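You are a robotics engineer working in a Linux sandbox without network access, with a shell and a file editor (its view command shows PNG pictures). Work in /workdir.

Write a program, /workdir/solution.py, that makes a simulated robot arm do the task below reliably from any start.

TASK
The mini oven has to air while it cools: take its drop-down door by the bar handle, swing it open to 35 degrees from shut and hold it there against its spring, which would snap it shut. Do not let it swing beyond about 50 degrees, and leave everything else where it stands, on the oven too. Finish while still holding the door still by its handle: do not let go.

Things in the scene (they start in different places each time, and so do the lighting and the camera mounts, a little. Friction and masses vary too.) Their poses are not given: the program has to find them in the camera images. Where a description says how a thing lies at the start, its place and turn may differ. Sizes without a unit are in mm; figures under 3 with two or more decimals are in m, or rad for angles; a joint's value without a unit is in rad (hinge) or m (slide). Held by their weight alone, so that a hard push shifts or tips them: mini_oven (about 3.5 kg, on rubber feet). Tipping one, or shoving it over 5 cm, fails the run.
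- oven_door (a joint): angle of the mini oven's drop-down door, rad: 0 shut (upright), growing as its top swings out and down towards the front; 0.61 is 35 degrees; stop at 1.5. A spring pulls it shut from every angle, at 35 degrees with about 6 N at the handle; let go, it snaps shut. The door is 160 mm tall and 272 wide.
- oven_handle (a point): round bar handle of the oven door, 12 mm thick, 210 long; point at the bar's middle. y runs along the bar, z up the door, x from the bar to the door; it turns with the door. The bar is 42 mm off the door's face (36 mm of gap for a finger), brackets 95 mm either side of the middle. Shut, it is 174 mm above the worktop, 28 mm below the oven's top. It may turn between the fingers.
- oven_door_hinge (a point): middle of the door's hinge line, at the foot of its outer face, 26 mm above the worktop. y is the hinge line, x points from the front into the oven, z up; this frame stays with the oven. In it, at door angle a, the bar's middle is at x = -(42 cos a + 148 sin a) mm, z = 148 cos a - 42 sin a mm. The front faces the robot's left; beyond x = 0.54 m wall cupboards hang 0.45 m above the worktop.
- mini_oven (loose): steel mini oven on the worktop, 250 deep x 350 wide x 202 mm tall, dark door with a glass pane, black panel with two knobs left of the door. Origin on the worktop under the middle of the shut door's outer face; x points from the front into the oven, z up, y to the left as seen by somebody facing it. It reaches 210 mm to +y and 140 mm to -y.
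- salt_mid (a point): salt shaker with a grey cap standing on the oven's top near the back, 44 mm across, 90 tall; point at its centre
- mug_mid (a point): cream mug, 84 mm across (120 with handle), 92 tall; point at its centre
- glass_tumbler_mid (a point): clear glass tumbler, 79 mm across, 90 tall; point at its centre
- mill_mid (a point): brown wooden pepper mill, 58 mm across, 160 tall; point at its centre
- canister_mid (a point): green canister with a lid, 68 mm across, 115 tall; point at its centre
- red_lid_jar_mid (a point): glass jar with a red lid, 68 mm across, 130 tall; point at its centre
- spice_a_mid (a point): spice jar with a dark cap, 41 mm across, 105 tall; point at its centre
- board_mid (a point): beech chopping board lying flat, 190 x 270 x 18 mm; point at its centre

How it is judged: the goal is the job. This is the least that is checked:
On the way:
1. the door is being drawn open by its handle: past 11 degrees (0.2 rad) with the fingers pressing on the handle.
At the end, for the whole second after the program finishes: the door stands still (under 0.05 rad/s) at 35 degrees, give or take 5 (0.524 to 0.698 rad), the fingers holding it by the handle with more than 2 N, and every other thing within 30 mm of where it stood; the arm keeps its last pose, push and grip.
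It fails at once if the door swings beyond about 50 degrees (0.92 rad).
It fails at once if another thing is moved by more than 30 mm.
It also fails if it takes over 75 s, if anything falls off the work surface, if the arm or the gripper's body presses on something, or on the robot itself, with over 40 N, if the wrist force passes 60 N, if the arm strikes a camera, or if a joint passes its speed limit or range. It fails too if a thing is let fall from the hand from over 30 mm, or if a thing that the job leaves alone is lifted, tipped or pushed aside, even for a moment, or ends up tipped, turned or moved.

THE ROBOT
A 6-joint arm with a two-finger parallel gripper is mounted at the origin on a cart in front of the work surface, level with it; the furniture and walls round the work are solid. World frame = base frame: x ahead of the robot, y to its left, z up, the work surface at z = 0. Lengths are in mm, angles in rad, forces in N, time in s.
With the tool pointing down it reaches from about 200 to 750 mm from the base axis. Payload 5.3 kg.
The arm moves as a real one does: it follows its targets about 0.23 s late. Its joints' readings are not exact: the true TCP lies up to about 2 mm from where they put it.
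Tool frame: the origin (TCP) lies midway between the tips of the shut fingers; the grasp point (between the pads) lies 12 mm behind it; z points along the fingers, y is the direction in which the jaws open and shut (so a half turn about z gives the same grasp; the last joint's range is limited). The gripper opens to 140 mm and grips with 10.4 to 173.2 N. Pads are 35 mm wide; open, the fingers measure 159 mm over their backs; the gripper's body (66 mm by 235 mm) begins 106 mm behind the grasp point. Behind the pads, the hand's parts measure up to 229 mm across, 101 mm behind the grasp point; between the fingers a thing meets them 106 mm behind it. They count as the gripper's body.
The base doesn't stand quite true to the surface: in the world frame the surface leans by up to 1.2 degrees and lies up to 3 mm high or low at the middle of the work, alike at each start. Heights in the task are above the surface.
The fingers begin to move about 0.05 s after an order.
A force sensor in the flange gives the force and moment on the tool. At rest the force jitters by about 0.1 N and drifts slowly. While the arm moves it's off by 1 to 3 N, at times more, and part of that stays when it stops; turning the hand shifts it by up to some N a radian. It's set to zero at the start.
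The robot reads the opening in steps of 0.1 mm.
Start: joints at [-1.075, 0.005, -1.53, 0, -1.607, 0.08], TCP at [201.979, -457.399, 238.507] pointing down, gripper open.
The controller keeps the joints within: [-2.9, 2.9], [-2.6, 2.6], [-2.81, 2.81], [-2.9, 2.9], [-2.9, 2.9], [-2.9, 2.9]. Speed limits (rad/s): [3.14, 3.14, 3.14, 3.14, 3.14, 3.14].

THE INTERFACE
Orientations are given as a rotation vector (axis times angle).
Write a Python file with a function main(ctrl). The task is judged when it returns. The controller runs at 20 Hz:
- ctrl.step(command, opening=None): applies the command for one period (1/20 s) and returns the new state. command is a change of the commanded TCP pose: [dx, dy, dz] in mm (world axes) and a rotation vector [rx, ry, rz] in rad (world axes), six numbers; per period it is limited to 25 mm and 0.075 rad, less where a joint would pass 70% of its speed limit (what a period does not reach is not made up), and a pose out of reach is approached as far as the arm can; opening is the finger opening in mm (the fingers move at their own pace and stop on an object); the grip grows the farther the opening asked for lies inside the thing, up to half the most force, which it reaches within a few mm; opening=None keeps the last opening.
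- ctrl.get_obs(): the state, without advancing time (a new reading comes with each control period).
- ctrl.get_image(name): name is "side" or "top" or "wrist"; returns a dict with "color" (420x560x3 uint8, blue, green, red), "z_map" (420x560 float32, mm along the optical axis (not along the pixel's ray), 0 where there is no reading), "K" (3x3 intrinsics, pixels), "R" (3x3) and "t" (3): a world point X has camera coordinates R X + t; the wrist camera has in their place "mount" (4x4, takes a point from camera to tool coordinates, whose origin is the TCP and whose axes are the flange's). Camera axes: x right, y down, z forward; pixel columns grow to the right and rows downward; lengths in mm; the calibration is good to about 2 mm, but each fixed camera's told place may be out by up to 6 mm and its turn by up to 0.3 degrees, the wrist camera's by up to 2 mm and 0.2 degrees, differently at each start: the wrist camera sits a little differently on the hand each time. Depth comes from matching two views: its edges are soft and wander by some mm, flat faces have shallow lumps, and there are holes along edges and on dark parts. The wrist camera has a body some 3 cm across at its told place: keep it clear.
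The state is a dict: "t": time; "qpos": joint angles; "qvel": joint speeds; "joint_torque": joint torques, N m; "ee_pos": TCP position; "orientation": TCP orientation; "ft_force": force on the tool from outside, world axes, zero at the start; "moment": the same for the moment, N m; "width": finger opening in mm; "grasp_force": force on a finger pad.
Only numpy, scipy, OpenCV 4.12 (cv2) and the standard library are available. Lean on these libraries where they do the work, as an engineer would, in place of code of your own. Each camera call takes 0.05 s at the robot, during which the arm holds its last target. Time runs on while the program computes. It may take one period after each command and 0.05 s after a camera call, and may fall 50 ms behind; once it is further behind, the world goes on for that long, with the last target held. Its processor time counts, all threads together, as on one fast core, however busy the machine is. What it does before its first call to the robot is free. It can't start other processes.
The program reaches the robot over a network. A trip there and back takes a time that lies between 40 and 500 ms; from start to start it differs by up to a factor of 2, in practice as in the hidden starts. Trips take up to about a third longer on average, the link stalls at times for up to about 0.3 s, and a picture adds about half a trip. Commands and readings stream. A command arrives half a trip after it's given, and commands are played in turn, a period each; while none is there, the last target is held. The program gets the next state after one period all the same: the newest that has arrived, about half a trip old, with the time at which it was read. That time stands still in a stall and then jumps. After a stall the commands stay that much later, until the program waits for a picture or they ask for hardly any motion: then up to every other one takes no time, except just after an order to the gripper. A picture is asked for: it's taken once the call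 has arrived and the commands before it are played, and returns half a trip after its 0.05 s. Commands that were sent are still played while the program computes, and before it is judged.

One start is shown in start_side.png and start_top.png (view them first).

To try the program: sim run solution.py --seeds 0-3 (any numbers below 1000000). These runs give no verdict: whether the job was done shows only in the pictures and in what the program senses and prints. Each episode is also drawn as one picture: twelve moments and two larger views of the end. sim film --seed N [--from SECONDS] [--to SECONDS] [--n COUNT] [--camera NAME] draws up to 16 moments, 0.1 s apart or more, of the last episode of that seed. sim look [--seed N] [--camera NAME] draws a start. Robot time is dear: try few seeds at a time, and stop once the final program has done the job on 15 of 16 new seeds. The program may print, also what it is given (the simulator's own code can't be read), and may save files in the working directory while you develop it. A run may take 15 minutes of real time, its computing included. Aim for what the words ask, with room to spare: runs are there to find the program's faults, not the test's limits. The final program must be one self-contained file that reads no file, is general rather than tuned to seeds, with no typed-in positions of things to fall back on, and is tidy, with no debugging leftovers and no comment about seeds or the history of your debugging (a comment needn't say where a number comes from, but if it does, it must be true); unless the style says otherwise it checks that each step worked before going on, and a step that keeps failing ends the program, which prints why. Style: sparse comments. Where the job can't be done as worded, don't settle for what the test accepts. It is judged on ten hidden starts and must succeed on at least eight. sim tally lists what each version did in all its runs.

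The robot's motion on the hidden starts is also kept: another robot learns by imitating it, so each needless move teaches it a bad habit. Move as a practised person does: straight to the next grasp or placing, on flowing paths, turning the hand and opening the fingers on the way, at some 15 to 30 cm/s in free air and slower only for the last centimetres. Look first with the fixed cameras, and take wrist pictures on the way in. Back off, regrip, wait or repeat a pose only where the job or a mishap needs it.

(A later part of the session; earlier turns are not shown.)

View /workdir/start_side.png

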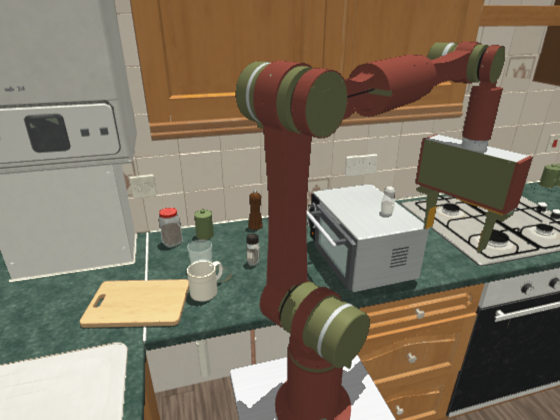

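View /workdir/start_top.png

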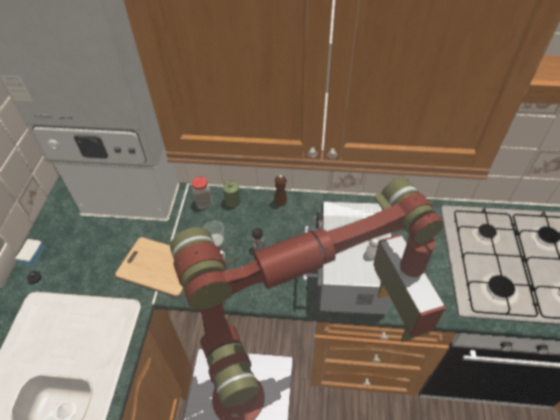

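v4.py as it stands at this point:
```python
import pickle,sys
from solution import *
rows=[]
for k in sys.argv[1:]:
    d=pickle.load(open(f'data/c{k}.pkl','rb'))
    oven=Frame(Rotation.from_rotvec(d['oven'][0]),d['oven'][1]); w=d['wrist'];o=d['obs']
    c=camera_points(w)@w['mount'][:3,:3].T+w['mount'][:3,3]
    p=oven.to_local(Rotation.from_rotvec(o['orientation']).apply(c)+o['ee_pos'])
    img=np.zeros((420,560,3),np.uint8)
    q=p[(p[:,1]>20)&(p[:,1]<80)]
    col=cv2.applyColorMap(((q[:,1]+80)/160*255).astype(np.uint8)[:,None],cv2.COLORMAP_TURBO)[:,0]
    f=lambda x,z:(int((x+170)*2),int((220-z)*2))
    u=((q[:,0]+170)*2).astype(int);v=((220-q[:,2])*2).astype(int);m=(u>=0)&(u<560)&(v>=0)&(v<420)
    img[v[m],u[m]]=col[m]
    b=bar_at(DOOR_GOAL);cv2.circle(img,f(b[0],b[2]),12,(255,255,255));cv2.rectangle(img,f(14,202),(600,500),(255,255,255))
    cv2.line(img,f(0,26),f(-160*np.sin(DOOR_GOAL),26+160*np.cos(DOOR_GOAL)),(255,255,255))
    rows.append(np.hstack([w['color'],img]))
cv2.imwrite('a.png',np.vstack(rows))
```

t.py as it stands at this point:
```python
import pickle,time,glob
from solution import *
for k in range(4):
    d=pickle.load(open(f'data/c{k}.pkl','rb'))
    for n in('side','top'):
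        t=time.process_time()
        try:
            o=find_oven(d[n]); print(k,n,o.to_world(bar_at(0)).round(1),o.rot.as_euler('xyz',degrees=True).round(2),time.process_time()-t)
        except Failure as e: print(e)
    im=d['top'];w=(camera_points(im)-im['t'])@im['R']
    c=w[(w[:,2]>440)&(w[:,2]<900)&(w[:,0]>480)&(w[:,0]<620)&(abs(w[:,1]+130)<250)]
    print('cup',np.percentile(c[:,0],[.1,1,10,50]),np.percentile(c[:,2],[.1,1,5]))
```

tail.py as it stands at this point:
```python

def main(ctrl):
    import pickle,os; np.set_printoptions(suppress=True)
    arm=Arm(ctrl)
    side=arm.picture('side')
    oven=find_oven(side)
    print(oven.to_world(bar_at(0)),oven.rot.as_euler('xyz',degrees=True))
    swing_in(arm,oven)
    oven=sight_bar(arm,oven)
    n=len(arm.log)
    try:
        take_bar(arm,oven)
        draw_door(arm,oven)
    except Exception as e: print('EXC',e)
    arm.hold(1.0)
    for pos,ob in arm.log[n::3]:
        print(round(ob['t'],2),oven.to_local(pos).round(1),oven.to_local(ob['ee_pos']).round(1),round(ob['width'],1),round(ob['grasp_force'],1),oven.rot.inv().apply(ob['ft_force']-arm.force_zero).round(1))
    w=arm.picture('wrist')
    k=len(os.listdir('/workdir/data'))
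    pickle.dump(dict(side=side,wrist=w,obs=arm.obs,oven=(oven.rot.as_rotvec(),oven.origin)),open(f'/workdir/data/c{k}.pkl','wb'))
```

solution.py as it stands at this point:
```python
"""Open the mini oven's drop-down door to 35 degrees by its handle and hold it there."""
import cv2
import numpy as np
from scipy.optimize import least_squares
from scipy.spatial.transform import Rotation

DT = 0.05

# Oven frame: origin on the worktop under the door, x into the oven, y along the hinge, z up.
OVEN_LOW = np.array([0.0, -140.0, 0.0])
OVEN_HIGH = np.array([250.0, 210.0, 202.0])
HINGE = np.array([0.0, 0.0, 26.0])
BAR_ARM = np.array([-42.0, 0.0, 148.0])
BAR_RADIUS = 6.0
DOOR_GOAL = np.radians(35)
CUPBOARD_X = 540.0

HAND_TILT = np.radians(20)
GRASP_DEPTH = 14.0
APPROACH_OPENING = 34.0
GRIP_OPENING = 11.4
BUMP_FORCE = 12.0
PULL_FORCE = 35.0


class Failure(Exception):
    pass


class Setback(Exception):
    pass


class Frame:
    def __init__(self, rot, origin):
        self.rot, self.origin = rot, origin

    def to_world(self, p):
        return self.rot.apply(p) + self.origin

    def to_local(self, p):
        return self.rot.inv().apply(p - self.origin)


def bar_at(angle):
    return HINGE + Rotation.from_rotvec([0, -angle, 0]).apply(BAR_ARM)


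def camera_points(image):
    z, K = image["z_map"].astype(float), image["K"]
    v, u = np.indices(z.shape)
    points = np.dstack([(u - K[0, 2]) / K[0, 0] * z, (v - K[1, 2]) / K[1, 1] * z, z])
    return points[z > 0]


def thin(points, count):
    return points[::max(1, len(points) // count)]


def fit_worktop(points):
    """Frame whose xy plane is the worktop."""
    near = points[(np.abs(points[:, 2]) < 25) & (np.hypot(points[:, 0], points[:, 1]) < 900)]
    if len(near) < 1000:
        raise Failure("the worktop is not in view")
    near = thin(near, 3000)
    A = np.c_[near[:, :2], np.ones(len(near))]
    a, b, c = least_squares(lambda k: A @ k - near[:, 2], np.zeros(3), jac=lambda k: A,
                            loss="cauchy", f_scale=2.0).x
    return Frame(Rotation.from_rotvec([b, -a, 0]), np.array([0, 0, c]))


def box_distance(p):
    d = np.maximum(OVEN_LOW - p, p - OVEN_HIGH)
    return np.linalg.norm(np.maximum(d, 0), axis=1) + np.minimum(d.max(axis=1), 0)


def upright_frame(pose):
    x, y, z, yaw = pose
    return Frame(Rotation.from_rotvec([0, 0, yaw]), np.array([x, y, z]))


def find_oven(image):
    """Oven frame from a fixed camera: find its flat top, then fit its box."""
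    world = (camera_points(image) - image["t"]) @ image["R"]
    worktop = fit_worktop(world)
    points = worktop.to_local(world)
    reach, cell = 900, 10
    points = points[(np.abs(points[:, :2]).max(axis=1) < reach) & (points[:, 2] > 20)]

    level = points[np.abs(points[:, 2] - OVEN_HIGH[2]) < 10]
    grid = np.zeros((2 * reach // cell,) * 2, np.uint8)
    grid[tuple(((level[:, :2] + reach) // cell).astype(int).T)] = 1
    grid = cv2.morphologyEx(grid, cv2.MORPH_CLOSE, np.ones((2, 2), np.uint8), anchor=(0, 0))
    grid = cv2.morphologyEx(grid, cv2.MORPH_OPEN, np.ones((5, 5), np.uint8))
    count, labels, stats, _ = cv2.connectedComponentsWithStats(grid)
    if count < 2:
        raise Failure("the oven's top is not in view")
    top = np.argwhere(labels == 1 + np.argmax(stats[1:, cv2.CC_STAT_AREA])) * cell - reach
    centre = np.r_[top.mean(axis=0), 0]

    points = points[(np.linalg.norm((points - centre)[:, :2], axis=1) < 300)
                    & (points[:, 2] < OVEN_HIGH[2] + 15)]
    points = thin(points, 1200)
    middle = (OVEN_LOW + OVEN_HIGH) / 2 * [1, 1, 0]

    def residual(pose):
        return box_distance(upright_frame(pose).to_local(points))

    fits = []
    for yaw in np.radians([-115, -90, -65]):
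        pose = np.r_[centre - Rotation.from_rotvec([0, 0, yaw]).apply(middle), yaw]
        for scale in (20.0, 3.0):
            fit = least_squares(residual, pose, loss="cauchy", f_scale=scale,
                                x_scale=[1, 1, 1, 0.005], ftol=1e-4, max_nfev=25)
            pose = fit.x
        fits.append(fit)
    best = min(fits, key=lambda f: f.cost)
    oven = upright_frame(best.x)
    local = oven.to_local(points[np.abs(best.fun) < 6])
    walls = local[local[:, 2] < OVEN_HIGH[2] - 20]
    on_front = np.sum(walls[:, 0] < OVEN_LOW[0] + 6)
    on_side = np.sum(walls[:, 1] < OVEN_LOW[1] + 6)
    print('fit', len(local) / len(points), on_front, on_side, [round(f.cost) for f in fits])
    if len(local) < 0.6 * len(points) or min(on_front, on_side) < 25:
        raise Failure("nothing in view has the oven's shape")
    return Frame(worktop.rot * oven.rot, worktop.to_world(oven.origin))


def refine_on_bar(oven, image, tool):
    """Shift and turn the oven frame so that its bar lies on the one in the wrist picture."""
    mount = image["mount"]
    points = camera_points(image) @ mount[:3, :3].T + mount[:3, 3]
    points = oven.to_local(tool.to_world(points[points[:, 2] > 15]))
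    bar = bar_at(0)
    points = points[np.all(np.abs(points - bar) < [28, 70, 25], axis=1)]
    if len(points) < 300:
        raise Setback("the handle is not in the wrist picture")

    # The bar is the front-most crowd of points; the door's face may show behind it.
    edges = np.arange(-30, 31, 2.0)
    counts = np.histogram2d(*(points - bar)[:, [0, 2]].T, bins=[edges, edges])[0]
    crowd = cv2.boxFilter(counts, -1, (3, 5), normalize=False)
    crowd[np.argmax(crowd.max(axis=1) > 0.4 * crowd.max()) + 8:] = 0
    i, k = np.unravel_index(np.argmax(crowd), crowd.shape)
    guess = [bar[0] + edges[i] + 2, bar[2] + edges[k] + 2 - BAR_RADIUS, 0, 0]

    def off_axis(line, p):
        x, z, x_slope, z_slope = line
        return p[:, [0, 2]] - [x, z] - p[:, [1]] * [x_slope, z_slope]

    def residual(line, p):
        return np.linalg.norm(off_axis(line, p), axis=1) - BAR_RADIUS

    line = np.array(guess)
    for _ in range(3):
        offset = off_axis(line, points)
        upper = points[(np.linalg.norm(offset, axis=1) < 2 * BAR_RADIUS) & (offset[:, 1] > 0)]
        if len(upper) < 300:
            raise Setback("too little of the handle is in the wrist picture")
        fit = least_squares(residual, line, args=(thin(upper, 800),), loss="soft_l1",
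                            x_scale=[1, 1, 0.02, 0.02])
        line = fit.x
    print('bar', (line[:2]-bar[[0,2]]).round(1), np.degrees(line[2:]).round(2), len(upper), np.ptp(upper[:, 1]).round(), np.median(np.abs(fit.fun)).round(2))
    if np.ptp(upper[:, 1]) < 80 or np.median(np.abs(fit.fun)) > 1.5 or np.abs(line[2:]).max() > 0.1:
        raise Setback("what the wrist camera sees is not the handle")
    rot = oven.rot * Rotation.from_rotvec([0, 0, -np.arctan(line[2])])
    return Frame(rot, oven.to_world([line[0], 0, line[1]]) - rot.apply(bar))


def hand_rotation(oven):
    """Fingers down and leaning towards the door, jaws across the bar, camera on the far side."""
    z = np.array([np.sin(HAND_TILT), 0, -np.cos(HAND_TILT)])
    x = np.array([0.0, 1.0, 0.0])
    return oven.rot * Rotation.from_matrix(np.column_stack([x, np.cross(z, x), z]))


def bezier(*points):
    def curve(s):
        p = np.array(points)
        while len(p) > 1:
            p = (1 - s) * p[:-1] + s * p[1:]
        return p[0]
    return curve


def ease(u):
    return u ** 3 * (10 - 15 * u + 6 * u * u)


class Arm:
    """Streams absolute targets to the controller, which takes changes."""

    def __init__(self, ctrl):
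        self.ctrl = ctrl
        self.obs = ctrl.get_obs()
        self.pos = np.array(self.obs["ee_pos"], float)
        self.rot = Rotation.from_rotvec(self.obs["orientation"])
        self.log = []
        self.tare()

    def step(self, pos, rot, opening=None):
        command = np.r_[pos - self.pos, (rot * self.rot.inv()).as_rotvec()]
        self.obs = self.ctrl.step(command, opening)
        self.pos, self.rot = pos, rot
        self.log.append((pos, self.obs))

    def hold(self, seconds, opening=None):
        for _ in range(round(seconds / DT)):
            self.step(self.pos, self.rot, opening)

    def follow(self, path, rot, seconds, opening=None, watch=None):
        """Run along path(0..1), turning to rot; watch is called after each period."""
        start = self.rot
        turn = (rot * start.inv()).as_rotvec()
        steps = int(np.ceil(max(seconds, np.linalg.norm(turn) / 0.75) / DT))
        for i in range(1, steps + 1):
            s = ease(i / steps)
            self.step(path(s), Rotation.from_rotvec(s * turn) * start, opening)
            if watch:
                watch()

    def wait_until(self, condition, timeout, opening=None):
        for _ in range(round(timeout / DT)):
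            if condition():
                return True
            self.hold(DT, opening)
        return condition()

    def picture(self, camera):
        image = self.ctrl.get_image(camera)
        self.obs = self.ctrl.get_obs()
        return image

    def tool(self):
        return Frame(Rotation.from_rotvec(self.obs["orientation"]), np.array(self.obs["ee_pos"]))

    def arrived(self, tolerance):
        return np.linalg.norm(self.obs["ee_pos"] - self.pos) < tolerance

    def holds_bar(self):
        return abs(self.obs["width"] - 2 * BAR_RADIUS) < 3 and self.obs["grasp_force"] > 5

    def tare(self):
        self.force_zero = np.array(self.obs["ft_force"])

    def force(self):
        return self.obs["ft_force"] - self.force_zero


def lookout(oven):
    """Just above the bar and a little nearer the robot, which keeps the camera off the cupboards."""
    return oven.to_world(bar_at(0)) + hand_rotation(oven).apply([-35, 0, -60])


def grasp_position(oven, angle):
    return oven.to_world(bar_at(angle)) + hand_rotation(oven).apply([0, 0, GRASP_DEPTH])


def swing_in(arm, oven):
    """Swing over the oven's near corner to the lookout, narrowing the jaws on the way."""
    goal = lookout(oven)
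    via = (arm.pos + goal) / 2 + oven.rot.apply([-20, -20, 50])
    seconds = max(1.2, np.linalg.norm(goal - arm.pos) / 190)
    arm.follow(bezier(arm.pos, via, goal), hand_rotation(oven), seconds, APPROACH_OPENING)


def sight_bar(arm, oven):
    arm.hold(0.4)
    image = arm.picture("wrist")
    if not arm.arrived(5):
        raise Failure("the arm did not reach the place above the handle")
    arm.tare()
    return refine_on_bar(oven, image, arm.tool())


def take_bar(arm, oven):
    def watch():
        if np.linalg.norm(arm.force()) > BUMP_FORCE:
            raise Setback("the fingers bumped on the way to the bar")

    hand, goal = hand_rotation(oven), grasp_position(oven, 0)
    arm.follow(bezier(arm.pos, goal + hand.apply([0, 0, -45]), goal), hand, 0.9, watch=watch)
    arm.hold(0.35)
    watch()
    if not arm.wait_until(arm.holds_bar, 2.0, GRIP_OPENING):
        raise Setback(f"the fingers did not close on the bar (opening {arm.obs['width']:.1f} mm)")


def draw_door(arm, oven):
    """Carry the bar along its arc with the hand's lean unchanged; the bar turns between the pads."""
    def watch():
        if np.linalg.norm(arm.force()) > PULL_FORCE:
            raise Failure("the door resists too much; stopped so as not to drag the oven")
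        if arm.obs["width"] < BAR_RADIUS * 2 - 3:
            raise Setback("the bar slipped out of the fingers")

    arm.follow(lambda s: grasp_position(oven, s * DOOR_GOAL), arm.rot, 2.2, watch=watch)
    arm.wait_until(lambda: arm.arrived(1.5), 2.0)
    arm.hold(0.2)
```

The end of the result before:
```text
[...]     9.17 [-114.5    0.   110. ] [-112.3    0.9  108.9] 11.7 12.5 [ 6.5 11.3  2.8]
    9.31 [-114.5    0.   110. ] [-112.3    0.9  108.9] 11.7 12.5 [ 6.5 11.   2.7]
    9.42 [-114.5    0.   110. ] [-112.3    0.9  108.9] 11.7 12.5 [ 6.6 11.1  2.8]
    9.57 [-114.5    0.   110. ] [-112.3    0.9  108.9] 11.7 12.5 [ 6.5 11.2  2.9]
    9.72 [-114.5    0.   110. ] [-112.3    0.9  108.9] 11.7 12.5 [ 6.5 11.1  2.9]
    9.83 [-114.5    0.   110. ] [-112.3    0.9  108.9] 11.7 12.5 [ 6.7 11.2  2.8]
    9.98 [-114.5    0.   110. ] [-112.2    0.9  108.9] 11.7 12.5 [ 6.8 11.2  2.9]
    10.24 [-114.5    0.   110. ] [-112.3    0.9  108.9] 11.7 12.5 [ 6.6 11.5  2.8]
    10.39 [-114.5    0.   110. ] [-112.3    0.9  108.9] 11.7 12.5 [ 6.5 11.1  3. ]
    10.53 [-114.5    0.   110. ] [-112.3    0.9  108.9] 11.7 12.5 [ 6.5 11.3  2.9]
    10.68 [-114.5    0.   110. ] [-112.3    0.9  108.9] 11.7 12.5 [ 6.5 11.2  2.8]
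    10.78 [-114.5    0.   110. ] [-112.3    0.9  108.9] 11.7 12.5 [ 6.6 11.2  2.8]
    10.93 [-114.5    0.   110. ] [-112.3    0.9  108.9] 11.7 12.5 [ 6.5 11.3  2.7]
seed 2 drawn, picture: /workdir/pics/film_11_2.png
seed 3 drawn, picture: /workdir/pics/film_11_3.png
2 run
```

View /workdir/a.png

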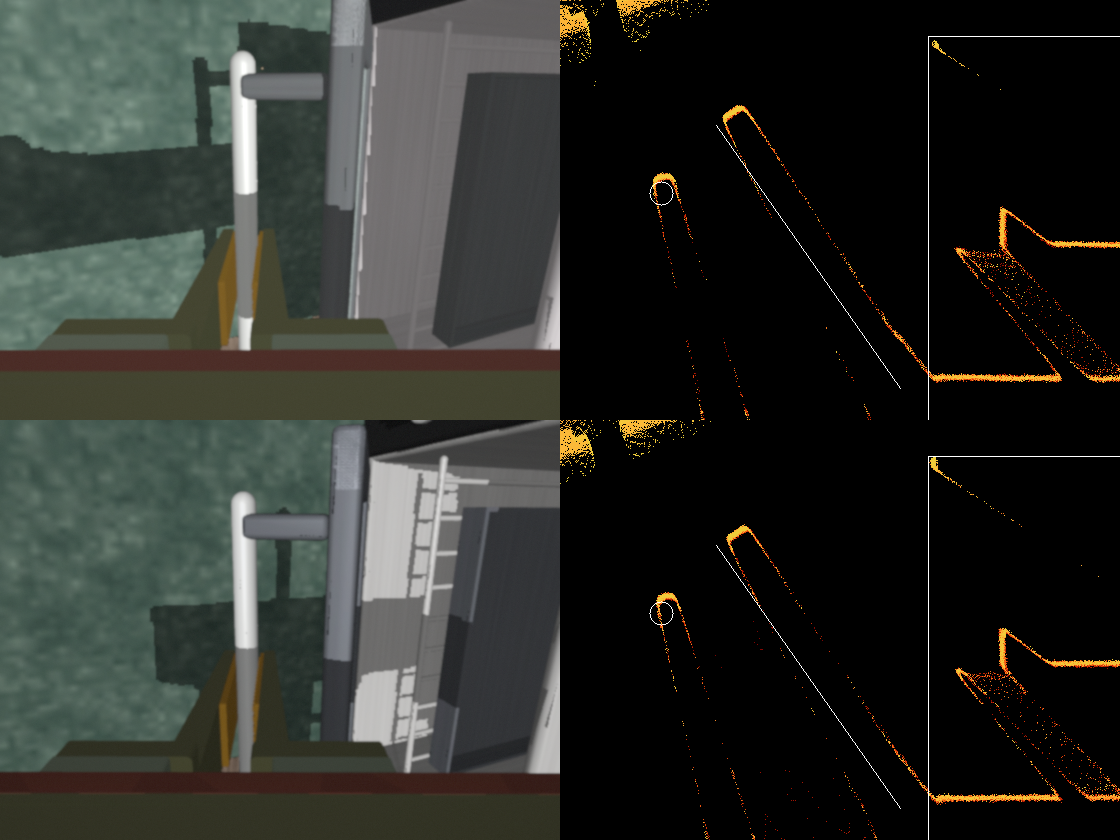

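```bash
cd /workdir; cat > solution.py <<'E'
"""Open the mini oven's drop-down door to 35 degrees by its handle and hold it there."""
import cv2
import numpy as np
from scipy.optimize import least_squares
from scipy.spatial.transform import Rotation

DT = 0.05
ATTEMPTS = 3

# Oven frame: origin on the worktop under the door, x into the oven, y along the hinge, z up.
OVEN_LOW = np.array([0.0, -140.0, 0.0])
OVEN_HIGH = np.array([250.0, 210.0, 202.0])
HINGE = np.array([0.0, 0.0, 26.0])
BAR_ARM = np.array([-42.0, 0.0, 148.0])
BAR_RADIUS = 6.0

DOOR_GOAL = np.radians(35)
DOOR_TOLERANCE = np.radians(2.5)
WRIST_GIVE = np.radians(1.3)  # door angle lost as the arm yields to the spring

HAND_TILT = np.radians(20)
GRASP_DEPTH = 13.0
APPROACH_OPENING = 34.0
GRIP_OPENING = 11.4  # a light grip: the bar turns and slides in the pads, sparing the oven

BUMP_FORCE = 12.0
PULL_FORCE = 22.0
TOTAL_FORCE = 45.0


class Failure(Exception):
    """Ends the program."""


class Setback(Exception):
    """Worth another attempt."""


class Frame:
    def __init__(self, rot, origin):
        self.rot, self.origin = rot, origin

    def to_world(self, p):
        return self.rot.apply(p) + self.origin

    def to_local(self, p):
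        return self.rot.inv().apply(p - self.origin)


def bar_at(angle):
    return HINGE + Rotation.from_rotvec([0, -angle, 0]).apply(BAR_ARM)


# Perception

def camera_points(image):
    z, K = image["z_map"].astype(float), image["K"]
    v, u = np.indices(z.shape)
    points = np.dstack([(u - K[0, 2]) / K[0, 0] * z, (v - K[1, 2]) / K[1, 1] * z, z])
    return points[z > 0]


def thin(points, count):
    return points[::max(1, len(points) // count)]


def fit_worktop(points):
    """Frame whose xy plane is the worktop."""
    near = points[(np.abs(points[:, 2]) < 25) & (np.hypot(points[:, 0], points[:, 1]) < 900)]
    if len(near) < 1000:
        raise Setback("the worktop is not in view")
    near = thin(near, 3000)
    A = np.c_[near[:, :2], np.ones(len(near))]
    a, b, c = least_squares(lambda k: A @ k - near[:, 2], np.zeros(3), jac=lambda k: A.copy(),
                            loss="cauchy", f_scale=2.0).x
    return Frame(Rotation.from_rotvec([b, -a, 0]), np.array([0, 0, c]))


def oven_top_centre(points):
    """Middle of the largest flat patch at the oven's height, brought down to the worktop."""
    reach, cell = 900, 10
    level = points[(np.abs(points[:, :2]).max(axis=1) < reach)
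                   & (np.abs(points[:, 2] - OVEN_HIGH[2]) < 10)]
    grid = np.zeros((2 * reach // cell,) * 2, np.uint8)
    grid[tuple(((level[:, :2] + reach) // cell).astype(int).T)] = 1
    grid = cv2.morphologyEx(grid, cv2.MORPH_CLOSE, np.ones((3, 3), np.uint8))
    grid = cv2.morphologyEx(grid, cv2.MORPH_OPEN, np.ones((7, 7), np.uint8))
    count, _, stats, centres = cv2.connectedComponentsWithStats(grid)
    if count < 2:
        raise Setback("the oven's top is not in view")
    column, row = centres[1 + np.argmax(stats[1:, cv2.CC_STAT_AREA])]
    return np.array([row * cell - reach, column * cell - reach, 0])


def box_distance(p):
    d = np.maximum(OVEN_LOW - p, p - OVEN_HIGH)
    return np.linalg.norm(np.maximum(d, 0), axis=1) + np.minimum(d.max(axis=1), 0)


def upright_frame(pose):
    return Frame(Rotation.from_rotvec([0, 0, pose[3]]), pose[:3])


def fit_oven(image):
    """Oven frame from a fixed camera's depth, by fitting the oven's box."""
    world = (camera_points(image) - image["t"]) @ image["R"]
    worktop = fit_worktop(world)
    points = worktop.to_local(world)
    centre = oven_top_centre(points)
    points = thin(points[(np.linalg.norm((points - centre)[:, :2], axis=1) < 300)
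                         & (points[:, 2] > 20) & (points[:, 2] < OVEN_HIGH[2] + 15)], 1200)
    middle = (OVEN_LOW + OVEN_HIGH) / 2 * [1, 1, 0]

    def residual(pose):
        return box_distance(upright_frame(pose).to_local(points))

    fits = []
    for yaw in np.radians([-115, -90, -65]):  # the front faces the robot's left
        pose = np.r_[centre - Rotation.from_rotvec([0, 0, yaw]).apply(middle), yaw]
        for scale in (20.0, 3.0):
            fit = least_squares(residual, pose, loss="cauchy", f_scale=scale,
                                x_scale=[1, 1, 1, 0.005], ftol=1e-4, max_nfev=25)
            pose = fit.x
        fits.append(fit)
    best = min(fits, key=lambda f: f.cost)
    oven = upright_frame(best.x)

    on_box = oven.to_local(points[np.abs(best.fun) < 6])
    walls = on_box[on_box[:, 2] < OVEN_HIGH[2] - 20]
    on_front_and_side = np.sum(walls[:, :2] < OVEN_LOW[:2] + 6, axis=0)
    if len(on_box) < 0.6 * len(points) or on_front_and_side.min() < 25:
        raise Setback("nothing in view has the oven's shape")
    return Frame(worktop.rot * oven.rot, worktop.to_world(oven.origin))


def refine_on_bar(oven, image, tool):
    """Shift and turn the oven frame so that its bar lies on the one in the wrist picture."""
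    mount, bar = image["mount"], bar_at(0)
    points = camera_points(image) @ mount[:3, :3].T + mount[:3, 3]
    points = oven.to_local(tool.to_world(points[points[:, 2] > 15])) - bar
    points = points[np.all(np.abs(points) < [28, 70, 25], axis=1)]

    # The bar's crest is the front-most crowd of points; the door may show behind it.
    edges = np.arange(-30, 31, 2.0)
    counts = np.histogram2d(points[:, 0], points[:, 2], bins=[edges, edges])[0]
    crowd = cv2.boxFilter(counts, -1, (3, 5), normalize=False)
    crowd[np.argmax(crowd.max(axis=1) > 0.4 * crowd.max()) + 8:] = 0
    i, k = np.unravel_index(np.argmax(crowd), crowd.shape)
    line = np.array([edges[i] + 2, edges[k] + 2 - BAR_RADIUS, 0, 0])

    def off_axis(line, p):
        x, z, x_slope, z_slope = line
        return p[:, [0, 2]] - [x, z] - p[:, [1]] * [x_slope, z_slope]

    def residual(line, p):
        return np.linalg.norm(off_axis(line, p), axis=1) - BAR_RADIUS

    for _ in range(3):
        offset = off_axis(line, points)
        upper = points[(np.linalg.norm(offset, axis=1) < 2 * BAR_RADIUS) & (offset[:, 1] > 0)]
        if len(upper) < 300:
            raise Setback("the handle is not in the wrist picture")
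        fit = least_squares(residual, line, args=(thin(upper, 600),), loss="soft_l1",
                            x_scale=[1, 1, 0.02, 0.02], ftol=1e-5)
        line = fit.x
    if np.ptp(upper[:, 1]) < 80 or np.median(np.abs(fit.fun)) > 1.5 or np.abs(line[2:]).max() > 0.12:
        raise Setback("what the wrist camera sees is not the handle")
    rot = oven.rot * Rotation.from_rotvec([0, 0, -np.arctan(line[2])])
    return Frame(rot, oven.to_world(bar + [line[0], 0, line[1]]) - rot.apply(bar))


# Motion

def bezier(start, via, goal):
    return lambda s: (1 - s) ** 2 * start + 2 * s * (1 - s) * via + s ** 2 * goal


def minimum_jerk(u):
    return u ** 3 * (10 - 15 * u + 6 * u * u)


class Arm:
    """Streams absolute targets to the controller, which takes changes."""

    def __init__(self, ctrl):
        self.ctrl = ctrl
        self.obs = ctrl.get_obs()
        tool = self.tool()
        self.pos, self.rot = tool.origin, tool.rot
        self.tare()

    def step(self, pos, rot, opening=None):
        command = np.r_[pos - self.pos, (rot * self.rot.inv()).as_rotvec()]
        self.obs = self.ctrl.step(command, opening)
        self.pos, self.rot = pos, rot

    def hold(self, seconds, opening=None):
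        for _ in range(round(seconds / DT)):
            self.step(self.pos, self.rot, opening)

    def follow(self, path, rot, seconds, opening=None, watch=None):
        """Run along path(0..1), turning to rot; watch is called after each period."""
        start = self.rot
        turn = (rot * start.inv()).as_rotvec()
        steps = int(np.ceil(max(seconds, np.linalg.norm(turn) / 0.75) / DT))
        for i in range(1, steps + 1):
            s = minimum_jerk(i / steps)
            self.step(path(s), Rotation.from_rotvec(s * turn) * start, opening)
            if watch:
                watch()

    def settle(self, watch):
        """Hold the target until the readings show the hand at rest near it."""
        anchor = self.obs
        for _ in range(round(4.0 / DT)):
            self.hold(DT)
            watch()
            if np.linalg.norm(self.obs["ee_pos"] - anchor["ee_pos"]) > 0.5 or self.lag() > 12:
                anchor = self.obs
            elif self.obs["t"] - anchor["t"] > 0.25:
                return
        raise Failure("the arm does not come to rest at its target")

    def picture(self, camera):
        image = self.ctrl.get_image(camera)
        self.obs = self.ctrl.get_obs()
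        return image

    def tool(self):
        return Frame(Rotation.from_rotvec(self.obs["orientation"]), np.array(self.obs["ee_pos"]))

    def lag(self):
        return np.linalg.norm(self.obs["ee_pos"] - self.pos)

    def holds_bar(self):
        return abs(self.obs["width"] - 2 * BAR_RADIUS) < 2 and self.obs["grasp_force"] > 5

    def tare(self):
        self.force_zero = np.array(self.obs["ft_force"])

    def force(self):
        """Force on the tool since the last tare, in tool axes."""
        return self.rot.inv().apply(self.obs["ft_force"] - self.force_zero)


# The job

def hand_rotation(oven):
    """Fingers down and leaning towards the door, jaws across the bar, camera on the far side."""
    z = np.array([np.sin(HAND_TILT), 0, -np.cos(HAND_TILT)])
    x = np.array([0.0, 1.0, 0.0])
    return oven.rot * Rotation.from_matrix(np.column_stack([x, np.cross(z, x), z]))


def lookout(oven):
    """Above the bar and a little nearer the robot, which keeps the camera off the cupboards."""
    return oven.to_world(bar_at(0)) + hand_rotation(oven).apply([-35, 0, -60])


def grasp_position(oven, angle):
    return oven.to_world(bar_at(angle)) + hand_rotation(oven).apply([0, 0, GRASP_DEPTH])


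def door_angle(arm, oven):
    """Angle at which the bar lies midway between the jaws, wherever it has slid along them."""
    tool = arm.tool()
    return least_squares(lambda a: tool.to_local(oven.to_world(bar_at(a[0])))[1], [DOOR_GOAL]).x[0]


def find_oven(arm):
    for camera in ("side", "top", "side"):
        try:
            return fit_oven(arm.picture(camera))
        except Setback as setback:
            print(f"{camera} camera: {setback}")
    raise Failure("the oven was not found")


def swing_in(arm, oven):
    """Swing over the oven's near corner to the lookout, narrowing the jaws on the way."""
    goal = lookout(oven)
    via = (arm.pos + goal) / 2 + oven.rot.apply([-20, -20, 50])
    seconds = max(1.2, np.linalg.norm(goal - arm.pos) / 190)
    arm.follow(bezier(arm.pos, via, goal), hand_rotation(oven), seconds, APPROACH_OPENING)


def back_off(arm, oven):
    goal = lookout(oven)
    if np.linalg.norm(goal - arm.pos) > 1:
        arm.hold(0.2, APPROACH_OPENING)
        via = arm.pos + arm.rot.apply([0, 0, -45])
        arm.follow(bezier(arm.pos, via, goal), hand_rotation(oven), 1.2)


def sight_bar(arm, oven):
    arm.hold(0.4)
    image = arm.picture("wrist")
    if arm.lag() > 5:
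        raise Setback("the hand has not reached the place above the handle")
    arm.tare()
    return refine_on_bar(oven, image, arm.tool())


def take_bar(arm, oven):
    def watch():
        if np.linalg.norm(arm.force()) > BUMP_FORCE:
            raise Setback("the fingers bumped on the way to the bar")

    hand, goal = hand_rotation(oven), grasp_position(oven, 0)
    arm.follow(bezier(arm.pos, goal + hand.apply([0, 0, -45]), goal), hand, 0.9, watch=watch)
    arm.hold(0.3)
    watch()
    for _ in range(round(2.5 / DT)):
        arm.hold(DT, GRIP_OPENING)
        if arm.holds_bar():
            return
    raise Setback(f"the fingers did not close on the bar (opening {arm.obs['width']:.1f} mm)")


def draw_door(arm, oven):
    """Carry the bar along its arc with the hand's lean unchanged; return the angle reached."""
    last_held = arm.obs["t"]

    def watch():
        nonlocal last_held
        force = arm.force()
        if abs(force[1]) > PULL_FORCE or np.linalg.norm(force) > TOTAL_FORCE:
            raise Failure("the door resists too much to go on without dragging the oven")
        if arm.holds_bar():
            last_held = arm.obs["t"]
        elif arm.obs["t"] - last_held > 0.4 and arm.obs["grasp_force"] < 1:
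            raise Setback("the bar slipped out of the fingers")

    start, goal, seconds = 0.0, DOOR_GOAL + WRIST_GIVE, 2.2
    for _ in range(ATTEMPTS):
        arm.follow(lambda s: grasp_position(oven, start + s * (goal - start)), arm.rot, seconds,
                   watch=watch)
        arm.settle(watch)
        angle = door_angle(arm, oven)
        if abs(angle - DOOR_GOAL) < DOOR_TOLERANCE and arm.holds_bar():
            return angle
        start, goal, seconds = goal, goal + np.clip(DOOR_GOAL - angle, -0.07, 0.07), 0.6
    raise Failure(f"no sure hold at the goal; the door stands at {np.degrees(angle):.1f} degrees")


def open_door(arm):
    oven = find_oven(arm)
    swing_in(arm, oven)
    for _ in range(ATTEMPTS):
        try:
            oven = sight_bar(arm, oven)
            take_bar(arm, oven)
            return draw_door(arm, oven)
        except Setback as setback:
            print(f"Setback: {setback}")
            back_off(arm, oven)
    raise Failure(f"the door was not opened in {ATTEMPTS} attempts")


def main(ctrl):
    arm = Arm(ctrl)
    try:
        angle = open_door(arm)
    except Failure as failure:
        print(f"Stopped: {failure}")
    else:
        print(f"Holding the door at {np.degrees(angle):.1f} degrees, "
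              f"grip {arm.obs['grasp_force']:.0f} N")
E
cat > t.py <<'E'
import pickle,time,glob
from solution import *
for k in range(11):
    d=pickle.load(open(f'data/c{k}.pkl','rb'))
    for n in('side','top'):
        if n not in d: continue
        try:
            o=fit_oven(d[n]); print(k,n,o.to_world(bar_at(0)).round(1),o.rot.as_euler('xyz',degrees=True).round(2))
        except Setback as e: print(e)
    if 'w2' in d:
        ob=d['o2'];tool=Frame(Rotation.from_rotvec(ob['orientation']),ob['ee_pos'])
        ref=refine_on_bar(o,d['w2'],tool);b=ref.to_world(bar_at(0));out=[]
        for dx in(-20,-10,0,10,20):
            for dz in(-17,0,17):
                try: out.append(np.linalg.norm(refine_on_bar(Frame(ref.rot,ref.to_world([dx,0,dz])),d['w2'],tool).to_world(bar_at(0))-b).round(1))
                except Setback: out.append(-1)
        print(np.array(out))
E
OMP_NUM_THREADS=1 python3 t.py
cat > tail.py <<'E'

_main=main
def main(ctrl):
    np.set_printoptions(suppress=True,precision=1)
    import pickle,os
    keep={}
    global draw_door
    dd=draw_door
    def spy(arm,oven):
        keep.update(arm=arm,oven=oven); return dd(arm,oven)
    draw_door=spy
    _main(ctrl)
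    arm,oven=keep['arm'],keep['oven']; print('t',arm.obs['t'],'force',arm.force(),oven.to_world(bar_at(0)),oven.rot.as_euler('xyz',degrees=True))
    a=[];g=[]
    for i in range(30):
        arm.hold(DT);a.append(door_angle(arm,oven));g.append(arm.obs['grasp_force'])
    print('drift deg',np.degrees(np.ptp(a)),'grip',min(g))
    w=arm.picture('wrist')
    p=oven.to_local(arm.tool().to_world(camera_points(w)@w['mount'][:3,:3].T+w['mount'][:3,3]))
    q=p[(p[:,1]>30)&(p[:,1]<80)&(np.linalg.norm((p-bar_at(DOOR_GOAL))[:,[0,2]],axis=1)<18)]
    c=least_squares(lambda c:np.linalg.norm(q[:,[0,2]]-c,axis=1)-6,np.median(q[:,[0,2]],axis=0)-[0,5],loss='cauchy').x
    print('camera angle',np.degrees(np.arctan2(-c[0],c[1]-26)-np.arctan2(42,148)),'radius',np.hypot(c[0],c[1]-26),'bar in tool',arm.tool().to_local(oven.to_world([c[0],0,c[1]])))
    k=len(os.listdir('/workdir/data'))
    pickle.dump(dict(wrist=w,obs=arm.obs,oven=(oven.rot.as_rotvec(),oven.origin)),open(f'/workdir/data/c{k}.pkl','wb'))
E
cat solution.py tail.py > c4.py; sim run c4.py --seeds 4-7; python3 v4.py 11 12 13 14
```

View /workdir/a.png

```text
0 side [ 434.5 -304.4  172.1] [  0.41   0.74 -92.31]
the oven's top is not in view
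1 side [ 428.9 -233.5  159.1] [  0.26   1.11 -85.19]
1 top [ 429.6 -242.5  171.5] [  0.43   1.03 -84.44]
2 side [ 444.3 -238.2  163.6] [  0.44   0.92 -85.44]
2 top [ 437.1 -227.8  166. ] [  0.42   1.15 -85.94]
3 side [ 438.6 -302.7  166.1] [  0.71   1.26 -87.52]
the oven's top is not in view
4 side [ 415.3 -180.6  170.3] [  0.68   1.02 -75.79]
[0.1 0.1 0.1 0.1 0.1 0.1 0.1 0.1 0.1 0.1 0.1 0.1 0.1 0.1 0.1]
5 side [ 396.6 -249.5  160.9] [  0.67   0.97 -66.48]
[0.3 0.1 0.  0.3 0.1 0.  0.3 0.1 0.  0.3 0.1 0.  0.3 0.1 0. ]
6 side [ 413.6 -379.   167.6] [  0.7    0.91 -80.1 ]
[0.1 0.  0.4 0.1 0.  0.4 0.1 0.  0.4 0.1 0.  0.4 0.1 0.  0.4]
7 side [ 428.9 -233.5  159.1] [  0.26   1.11 -85.19]
8 side [ 444.3 -238.2  163.6] [  0.44   0.92 -85.44]
9 side [ 434.5 -304.4  172.1] [  0.41   0.74 -92.31]
10 side [ 438.6 -302.7  166.1] [  0.71   1.26 -87.52]
seed 4: ran (12.2 s, 0.05 s of it while the program computed)
  peaks (forces smoothed over 0.04 s; joint_speed as a share of its limit): {'wrist_N': 26.53, 'joint_speed': 0.23}
  printed:
    Holding the door at 34.9 degrees, grip 13 N
    t 8.5833 force [10.6  4.6 -4.9] [ 393.9 -243.5  167.4] [  0.7   0.9 -64.8]
    drift deg 0.027184720274420014 grip 12.60356068611145
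    camera angle 34.7981403929149 radius 152.944071397502 bar in tool [ -0.4   0.6 -15.5]
seed 5: ran (12.6 s, 0.05 s of it while the program computed)
  peaks (forces smoothed over 0.04 s; joint_speed as a share of its limit): {'wrist_N': 24.71, 'joint_speed': 0.35}
  printed:
    Holding the door at 34.9 degrees, grip 13 N
    t 8.8667 force [ 8.   6.2 -4.8] [ 414.7 -178.2  168.3] [  0.7   1.  -75.4]
    drift deg 0.024790530170935927 grip 12.512745559215546
    camera angle 34.63253178704395 radius 153.5582844705547 bar in tool [ -0.4   0.9 -16.5]
seed 6: ran (13.27 s)
  peaks (forces smoothed over 0.04 s; joint_speed as a share of its limit): {'wrist_N': 22.88, 'joint_speed': 0.21}
  printed:
    Holding the door at 34.9 degrees, grip 12 N
    t 9.3083 force [  9.1   1.7 -11. ] [ 412.8 -374.6  168.6] [  0.7   0.9 -78.5]
    drift deg 0.02305995912511977 grip 12.380965054035187
    camera angle 34.543384318285526 radius 153.00117869924497 bar in tool [ -0.9   1.4 -16.3]
seed 7: ran (12.65 s)
  peaks (forces smoothed over 0.04 s; joint_speed as a share of its limit): {'wrist_N': 23.58, 'joint_speed': 0.37}
  printed:
    Holding the door at 35.6 degrees, grip 13 N
    t 8.8583 force [ 6.6 10.8  2.8] [ 425.9 -206.6  169.2] [  0.5   1.  -84.6]
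    drift deg 0.02094668879245978 grip 12.944981753826141
    camera angle 35.71476652956699 radius 153.9896331727906 bar in tool [  0.4  -0.2 -14.6]
seed 4 drawn, picture: /workdir/pics/film_15_4.png
seed 5 drawn, picture: /workdir/pics/film_15_5.png
seed 6 drawn, picture: /workdir/pics/film_15_6.png
seed 7 drawn, picture: /workdir/pics/film_15_7.png
4 run
```

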